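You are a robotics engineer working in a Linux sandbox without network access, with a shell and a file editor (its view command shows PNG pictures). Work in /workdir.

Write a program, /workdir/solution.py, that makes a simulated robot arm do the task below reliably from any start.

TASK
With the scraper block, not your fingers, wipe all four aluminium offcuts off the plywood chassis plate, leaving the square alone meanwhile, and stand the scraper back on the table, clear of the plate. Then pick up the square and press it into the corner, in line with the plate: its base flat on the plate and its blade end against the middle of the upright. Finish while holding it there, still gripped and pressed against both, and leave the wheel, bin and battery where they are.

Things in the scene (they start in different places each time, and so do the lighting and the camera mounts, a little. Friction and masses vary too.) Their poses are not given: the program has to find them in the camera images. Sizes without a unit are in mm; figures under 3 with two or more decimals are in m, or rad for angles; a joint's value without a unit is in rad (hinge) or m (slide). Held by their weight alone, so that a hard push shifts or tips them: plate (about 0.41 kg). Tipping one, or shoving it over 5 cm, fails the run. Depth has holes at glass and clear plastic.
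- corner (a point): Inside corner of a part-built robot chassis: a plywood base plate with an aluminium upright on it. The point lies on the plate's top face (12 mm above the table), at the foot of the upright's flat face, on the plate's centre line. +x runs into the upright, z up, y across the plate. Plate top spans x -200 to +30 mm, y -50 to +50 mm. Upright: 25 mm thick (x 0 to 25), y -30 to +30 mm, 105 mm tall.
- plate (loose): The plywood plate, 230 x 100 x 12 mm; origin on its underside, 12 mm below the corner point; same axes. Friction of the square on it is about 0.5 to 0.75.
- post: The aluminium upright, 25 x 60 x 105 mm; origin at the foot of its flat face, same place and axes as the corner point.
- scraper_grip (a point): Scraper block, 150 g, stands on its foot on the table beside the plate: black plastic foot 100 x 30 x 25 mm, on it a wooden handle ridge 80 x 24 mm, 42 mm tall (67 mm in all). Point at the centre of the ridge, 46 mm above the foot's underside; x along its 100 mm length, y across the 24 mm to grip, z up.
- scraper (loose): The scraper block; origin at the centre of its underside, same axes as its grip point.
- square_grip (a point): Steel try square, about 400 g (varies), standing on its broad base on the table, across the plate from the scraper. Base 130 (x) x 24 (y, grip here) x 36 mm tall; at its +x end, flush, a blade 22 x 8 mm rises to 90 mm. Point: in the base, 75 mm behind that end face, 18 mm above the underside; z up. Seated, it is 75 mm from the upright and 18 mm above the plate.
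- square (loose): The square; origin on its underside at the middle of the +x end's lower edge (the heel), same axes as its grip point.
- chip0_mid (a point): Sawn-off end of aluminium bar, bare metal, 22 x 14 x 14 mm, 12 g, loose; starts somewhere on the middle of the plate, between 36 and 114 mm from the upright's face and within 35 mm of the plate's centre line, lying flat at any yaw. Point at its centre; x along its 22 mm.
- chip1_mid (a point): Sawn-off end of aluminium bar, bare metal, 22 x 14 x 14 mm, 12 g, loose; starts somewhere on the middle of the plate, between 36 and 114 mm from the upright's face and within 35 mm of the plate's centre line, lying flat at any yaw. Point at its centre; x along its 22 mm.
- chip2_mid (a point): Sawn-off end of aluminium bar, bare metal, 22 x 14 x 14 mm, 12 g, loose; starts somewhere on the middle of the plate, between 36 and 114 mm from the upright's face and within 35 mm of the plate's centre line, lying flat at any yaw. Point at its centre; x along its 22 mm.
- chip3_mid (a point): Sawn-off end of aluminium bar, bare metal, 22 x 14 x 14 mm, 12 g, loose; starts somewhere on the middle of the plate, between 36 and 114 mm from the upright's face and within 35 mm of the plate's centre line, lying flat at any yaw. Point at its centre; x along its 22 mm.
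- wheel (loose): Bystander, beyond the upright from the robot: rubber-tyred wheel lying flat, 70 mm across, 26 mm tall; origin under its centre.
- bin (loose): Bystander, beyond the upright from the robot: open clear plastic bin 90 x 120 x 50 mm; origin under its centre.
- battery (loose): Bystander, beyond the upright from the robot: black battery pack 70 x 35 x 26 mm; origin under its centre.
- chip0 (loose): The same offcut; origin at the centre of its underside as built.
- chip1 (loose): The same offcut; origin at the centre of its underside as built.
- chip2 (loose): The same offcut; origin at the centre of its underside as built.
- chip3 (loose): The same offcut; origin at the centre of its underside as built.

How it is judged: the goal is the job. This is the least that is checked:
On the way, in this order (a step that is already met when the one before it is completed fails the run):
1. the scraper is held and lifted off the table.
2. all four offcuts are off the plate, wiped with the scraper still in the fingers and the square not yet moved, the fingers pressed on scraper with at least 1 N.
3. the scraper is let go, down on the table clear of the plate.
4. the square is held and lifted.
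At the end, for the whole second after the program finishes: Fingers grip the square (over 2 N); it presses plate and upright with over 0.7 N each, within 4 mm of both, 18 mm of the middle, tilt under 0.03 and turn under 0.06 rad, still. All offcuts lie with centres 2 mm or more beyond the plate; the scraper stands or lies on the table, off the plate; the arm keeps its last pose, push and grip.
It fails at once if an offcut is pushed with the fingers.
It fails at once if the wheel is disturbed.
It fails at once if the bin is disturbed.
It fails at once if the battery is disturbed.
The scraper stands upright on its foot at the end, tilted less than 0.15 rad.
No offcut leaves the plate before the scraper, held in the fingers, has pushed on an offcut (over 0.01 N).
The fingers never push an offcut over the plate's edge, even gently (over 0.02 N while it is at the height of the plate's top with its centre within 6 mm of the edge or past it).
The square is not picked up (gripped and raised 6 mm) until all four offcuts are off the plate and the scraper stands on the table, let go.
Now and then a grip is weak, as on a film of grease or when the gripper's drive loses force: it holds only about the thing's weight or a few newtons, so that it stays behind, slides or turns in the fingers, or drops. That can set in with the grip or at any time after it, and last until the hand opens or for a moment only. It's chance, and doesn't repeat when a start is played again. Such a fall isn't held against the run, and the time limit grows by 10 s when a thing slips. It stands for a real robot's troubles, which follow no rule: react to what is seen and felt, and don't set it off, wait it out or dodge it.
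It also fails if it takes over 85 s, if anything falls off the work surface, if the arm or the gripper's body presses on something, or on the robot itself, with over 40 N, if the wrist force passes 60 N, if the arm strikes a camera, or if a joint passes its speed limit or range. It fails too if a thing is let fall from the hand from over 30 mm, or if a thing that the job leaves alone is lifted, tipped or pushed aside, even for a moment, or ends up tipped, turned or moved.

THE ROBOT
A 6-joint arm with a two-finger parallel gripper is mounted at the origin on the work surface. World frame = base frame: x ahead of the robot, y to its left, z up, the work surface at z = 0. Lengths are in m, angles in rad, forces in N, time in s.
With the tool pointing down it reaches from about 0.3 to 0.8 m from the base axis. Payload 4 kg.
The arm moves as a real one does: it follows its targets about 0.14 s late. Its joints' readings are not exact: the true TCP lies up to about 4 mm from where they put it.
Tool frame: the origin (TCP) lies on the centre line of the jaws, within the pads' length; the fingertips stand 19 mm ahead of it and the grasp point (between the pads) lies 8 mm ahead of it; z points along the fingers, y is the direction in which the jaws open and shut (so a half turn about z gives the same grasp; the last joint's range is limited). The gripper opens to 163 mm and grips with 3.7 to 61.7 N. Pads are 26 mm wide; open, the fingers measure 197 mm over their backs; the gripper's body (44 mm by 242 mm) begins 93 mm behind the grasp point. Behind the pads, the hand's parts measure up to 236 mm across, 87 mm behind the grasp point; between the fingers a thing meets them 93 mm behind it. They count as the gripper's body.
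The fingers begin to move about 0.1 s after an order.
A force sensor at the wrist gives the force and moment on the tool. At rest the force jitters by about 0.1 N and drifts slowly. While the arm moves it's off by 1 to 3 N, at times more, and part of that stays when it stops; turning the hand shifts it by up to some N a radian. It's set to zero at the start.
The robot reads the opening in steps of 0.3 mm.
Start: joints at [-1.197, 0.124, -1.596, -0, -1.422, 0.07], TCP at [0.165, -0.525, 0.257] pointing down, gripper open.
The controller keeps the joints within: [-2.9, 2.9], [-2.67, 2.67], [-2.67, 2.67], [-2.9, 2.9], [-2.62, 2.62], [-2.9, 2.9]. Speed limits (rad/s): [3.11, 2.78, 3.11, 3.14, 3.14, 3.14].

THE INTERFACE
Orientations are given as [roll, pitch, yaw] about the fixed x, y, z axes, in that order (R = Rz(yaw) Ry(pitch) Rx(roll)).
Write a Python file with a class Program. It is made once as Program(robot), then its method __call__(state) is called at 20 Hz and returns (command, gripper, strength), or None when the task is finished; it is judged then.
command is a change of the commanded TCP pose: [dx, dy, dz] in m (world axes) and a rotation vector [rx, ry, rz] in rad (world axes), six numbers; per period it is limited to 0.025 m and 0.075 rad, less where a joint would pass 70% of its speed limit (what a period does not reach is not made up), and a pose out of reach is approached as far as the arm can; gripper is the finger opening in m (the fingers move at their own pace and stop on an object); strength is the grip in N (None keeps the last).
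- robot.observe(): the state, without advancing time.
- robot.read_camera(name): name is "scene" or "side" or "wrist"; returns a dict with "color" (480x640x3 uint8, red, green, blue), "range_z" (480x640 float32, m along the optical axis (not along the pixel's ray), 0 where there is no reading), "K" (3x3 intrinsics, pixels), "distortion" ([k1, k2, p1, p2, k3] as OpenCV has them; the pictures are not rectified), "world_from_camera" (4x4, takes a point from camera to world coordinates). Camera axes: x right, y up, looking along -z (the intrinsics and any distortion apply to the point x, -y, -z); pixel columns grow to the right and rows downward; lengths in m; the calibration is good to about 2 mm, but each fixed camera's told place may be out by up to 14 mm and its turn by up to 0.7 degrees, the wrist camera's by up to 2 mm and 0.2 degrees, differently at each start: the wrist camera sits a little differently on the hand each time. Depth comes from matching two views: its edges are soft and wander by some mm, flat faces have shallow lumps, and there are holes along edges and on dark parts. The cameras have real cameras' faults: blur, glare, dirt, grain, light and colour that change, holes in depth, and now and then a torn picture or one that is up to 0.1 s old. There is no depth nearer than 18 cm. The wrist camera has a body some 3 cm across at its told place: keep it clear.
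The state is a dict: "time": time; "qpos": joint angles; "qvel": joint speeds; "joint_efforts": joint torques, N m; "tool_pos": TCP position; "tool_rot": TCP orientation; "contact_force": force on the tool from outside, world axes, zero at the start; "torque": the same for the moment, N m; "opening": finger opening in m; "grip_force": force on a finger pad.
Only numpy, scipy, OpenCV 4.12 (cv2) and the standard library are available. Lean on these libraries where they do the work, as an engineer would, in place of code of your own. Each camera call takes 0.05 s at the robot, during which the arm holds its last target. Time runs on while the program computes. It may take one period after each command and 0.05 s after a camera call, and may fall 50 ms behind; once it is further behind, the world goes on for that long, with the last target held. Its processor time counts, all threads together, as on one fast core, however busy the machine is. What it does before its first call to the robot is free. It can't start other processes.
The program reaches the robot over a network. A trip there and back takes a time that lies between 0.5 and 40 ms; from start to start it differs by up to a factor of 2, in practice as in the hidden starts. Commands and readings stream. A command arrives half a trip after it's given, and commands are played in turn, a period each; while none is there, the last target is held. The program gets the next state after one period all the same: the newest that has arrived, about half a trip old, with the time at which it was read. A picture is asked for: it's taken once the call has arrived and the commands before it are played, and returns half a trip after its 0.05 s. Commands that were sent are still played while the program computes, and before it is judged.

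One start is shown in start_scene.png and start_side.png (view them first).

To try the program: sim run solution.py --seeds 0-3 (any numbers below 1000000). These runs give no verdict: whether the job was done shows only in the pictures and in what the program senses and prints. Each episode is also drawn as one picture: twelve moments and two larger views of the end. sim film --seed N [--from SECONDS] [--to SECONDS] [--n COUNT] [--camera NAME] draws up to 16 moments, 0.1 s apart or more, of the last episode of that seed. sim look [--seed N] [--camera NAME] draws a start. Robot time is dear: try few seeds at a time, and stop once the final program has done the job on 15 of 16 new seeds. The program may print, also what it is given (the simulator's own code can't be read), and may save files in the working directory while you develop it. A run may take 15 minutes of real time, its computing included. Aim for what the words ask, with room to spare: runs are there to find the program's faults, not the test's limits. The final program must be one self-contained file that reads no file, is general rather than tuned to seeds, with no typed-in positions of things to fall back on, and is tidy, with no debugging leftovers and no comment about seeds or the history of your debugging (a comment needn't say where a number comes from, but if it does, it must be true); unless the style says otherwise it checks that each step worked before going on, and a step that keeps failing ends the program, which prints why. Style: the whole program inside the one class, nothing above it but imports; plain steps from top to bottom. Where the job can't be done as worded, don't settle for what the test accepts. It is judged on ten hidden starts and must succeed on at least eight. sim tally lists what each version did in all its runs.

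View /workdir/start_scene.png

View /workdir/start_side.png

```bash
cd /workdir; ls -la; sim --help; sim run --help; sim film --help; sim look --help; nproc; python3 -V
```

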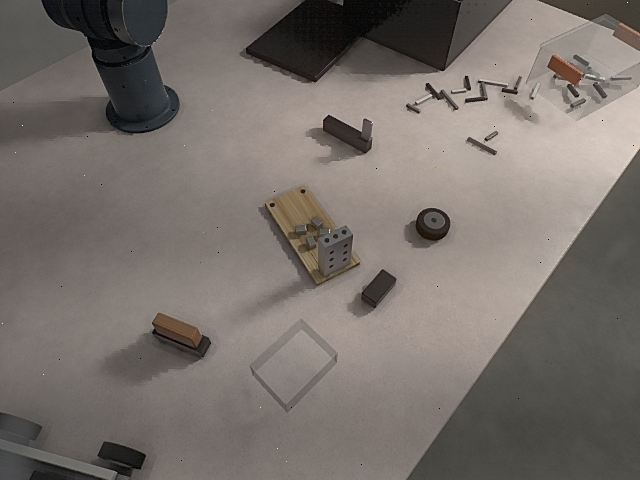

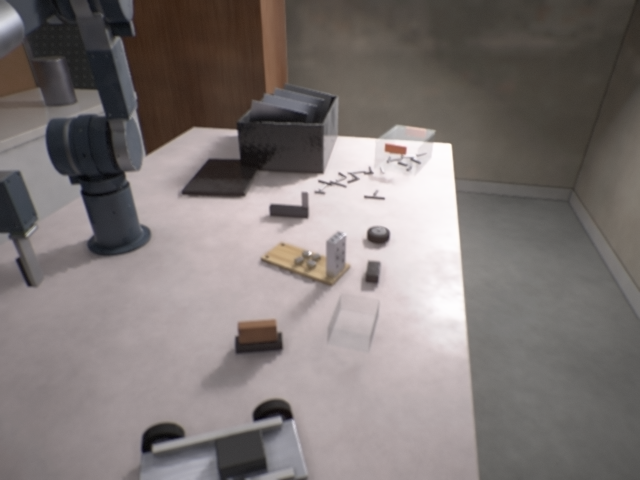

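```text
total 692
drwxr-xr-x  3 agent agent   4096 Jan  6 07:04 .
drwxr-xr-x 23 root  root    4096 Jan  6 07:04 ..
drwxr-xr-x  2 agent agent   4096 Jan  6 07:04 pics
-rw-r--r--  1 agent agent 383173 Jan  1  1970 start_scene.png
-rw-r--r--  1 agent agent 307626 Jan  1  1970 start_side.png
usage: sim [-h] {run,look,film,tally} ...

positional arguments:
  {run,look,film,tally}

options:
  -h, --help            show this help message and exit
usage: sim run [-h] [--seeds SEEDS] [--film] program

positional arguments:
  program

options:
  -h, --help     show this help message and exit
  --seeds SEEDS
  --film
usage: sim film [-h] [--seed SEED] [--from START] [--to STOP] [--n N]
                [--camera CAMERA]

options:
  -h, --help       show this help message and exit
  --seed SEED
  --from START
  --to STOP
  --n N
  --camera CAMERA
usage: sim look [-h] [--seed SEED] [--camera CAMERA]

options:
  -h, --help       show this help message and exit
  --seed SEED
  --camera CAMERA
4
Python 3.13.15
```

```bash
cd /workdir; for s in 1 2 3 4 5 6; do sim look --seed $s --camera scene; done; sim look --seed 1 --camera wrist; ls pics; sim tally; python3 -c "import cv2,scipy,numpy;print(cv2.__version__,scipy.__version__,numpy.__version__)"; python3 -c "import matplotlib"
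```

```text
picture: /workdir/pics/look_1.png
picture: /workdir/pics/look_2.png
picture: /workdir/pics/look_3.png
picture: /workdir/pics/look_4.png
picture: /workdir/pics/look_5.png
picture: /workdir/pics/look_6.png
picture: /workdir/pics/look_7.png
look_1.png
look_2.png
look_3.png
look_4.png
look_5.png
look_6.png
look_7.png
no runs yet
4.12.0 1.16.1 2.3.5
Traceback (most recent call last):
  File "<string>", line 1, in <module>
    import matplotlib
ModuleNotFoundError: No module named 'matplotlib'
```

```bash
cd /workdir; python3 -c "
import cv2,numpy as np
I=[cv2.imread(f'pics/look_{i}.png') for i in range(1,8)]
print([i.shape for i in I])
cv2.imwrite('m.png',np.vstack([np.hstack(I[0:3]),np.hstack(I[3:6])]))"
```

View /workdir/m.png

View /workdir/pics/look_7.png

```text
[(480, 640, 3), (480, 640, 3), (480, 640, 3), (480, 640, 3), (480, 640, 3), (480, 640, 3), (480, 640, 3)]
```

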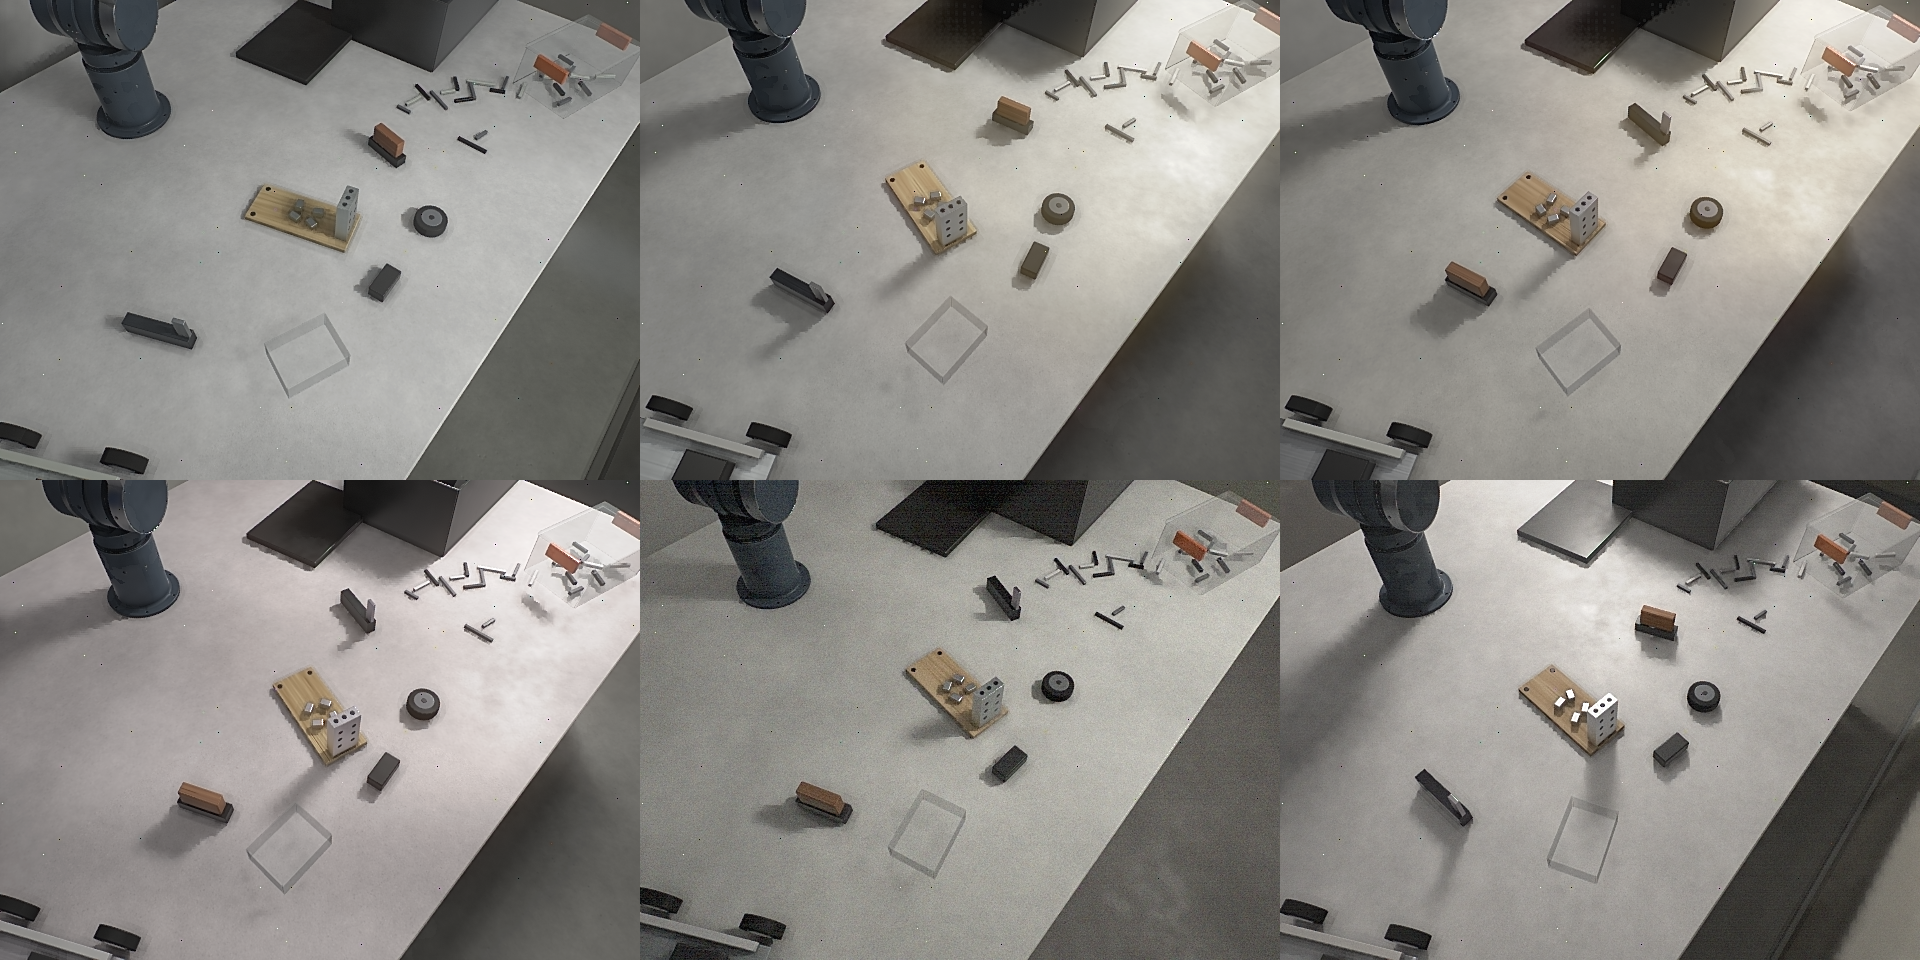

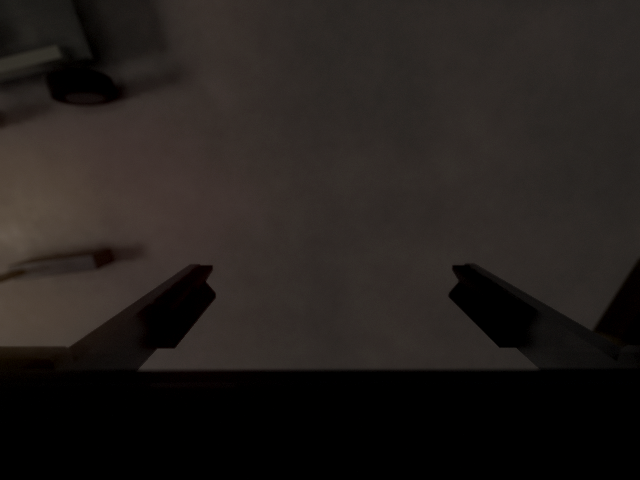

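```bash
cd /workdir; mkdir -p data; cat > probe.py <<'E'
import numpy as np, pickle, time
class Program:
    def __init__(s, robot):
        s.r=robot; s.g=s.run()
    def __call__(s, st):
        s.st=st
        return next(s.g,None)
    def run(s):
        np.set_printoptions(precision=4,suppress=True)
        print(s.st)
        D={}
        for n in ['scene','side','wrist']:
            c=s.r.read_camera(n); D[n]=c
            print(n,c.keys(),c['K'],c['distortion'],c['world_from_camera'],sep='\n')
        D['st']=s.r.observe()
        pickle.dump(D,open('data/p0.pkl','wb'))
        yield np.zeros(6),0.16,None
E
sim run probe.py --seeds 1; ls data
```

```text
seed 1: ran (1.51 s)
  peaks (forces smoothed over 0.04 s; joint_speed as a share of its limit): {'wrist_N': 0.03, 'joint_speed': 0.0}
  printed:
    {'time': 0.0, 'qpos': array([-1.1967,  0.1244, -1.596 ,  0.    , -1.4218,  0.0703]), 'qvel': array([-0.0003,  0.0002, -0.0008,  0.0001,  0.0015,  0.0009]), 'joint_efforts': array([  0.0053, -28.7208,  30.2194,  -0.8454,  -0.0112,   0.0053]), 'tool_pos': array([ 0.1645, -0.5247,  0.2572]), 'tool_rot': array([-3.1416,  0.0006, -1.267 ]), 'contact_force': array([0., 0., 0.]), 'torque': array([0.0102, 0.0068, 0.0038]), 'grip_force': 0.0, 'opening': 0.163303}
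    scene
    dict_keys(['color', 'range_z', 'K', 'distortion', 'world_from_camera'])
    [[486.76   0.   316.42]
     [  0.   486.76 217.2 ]
     [  0.     0.     1.  ]]
    [0. 0. 0. 0. 0.]
    [[ 0.7628 -0.522   0.3816  0.9802]
     [ 0.6466  0.607  -0.4621 -0.4388]
     [ 0.0096  0.5992  0.8006  0.8418]
     [ 0.      0.      0.      1.    ]]
    side
    dict_keys(['color', 'range_z', 'K', 'distortion', 'world_from_camera'])
    [[430.63   0.   314.25]
     [  0.   430.56 244.6 ]
     [  0.     0.     1.  ]]
    [-0.0498  0.0519 -0.0003  0.0008 -0.0152]
    [[ 0.9725 -0.0998  0.2106  0.8528]
     [ 0.2315  0.5187 -0.823  -0.9335]
     [-0.0271  0.8491  0.5275  0.6567]
     [ 0.      0.      0.      1.    ]]
    wrist
    dict_keys(['color', 'range_z', 'K', 'distortion', 'world_from_camera'])
    [[268.5133   0.     319.5   ]
     [  0.     268.5133 239.5   ]
     [  0.       0.       1.    ]]
    [0. 0. 0. 0. 0.]
    [[-0.9541  0.2895  0.0765  0.196 ]
     [-0.2995 -0.923  -0.2418 -0.5913]
     [ 0.0006 -0.2536  0.9673  0.4136]
     [ 0.      0.      0.      1.    ]]
seed 1 drawn, picture: /workdir/pics/film_1_1.png
1 run
p0.pkl
```

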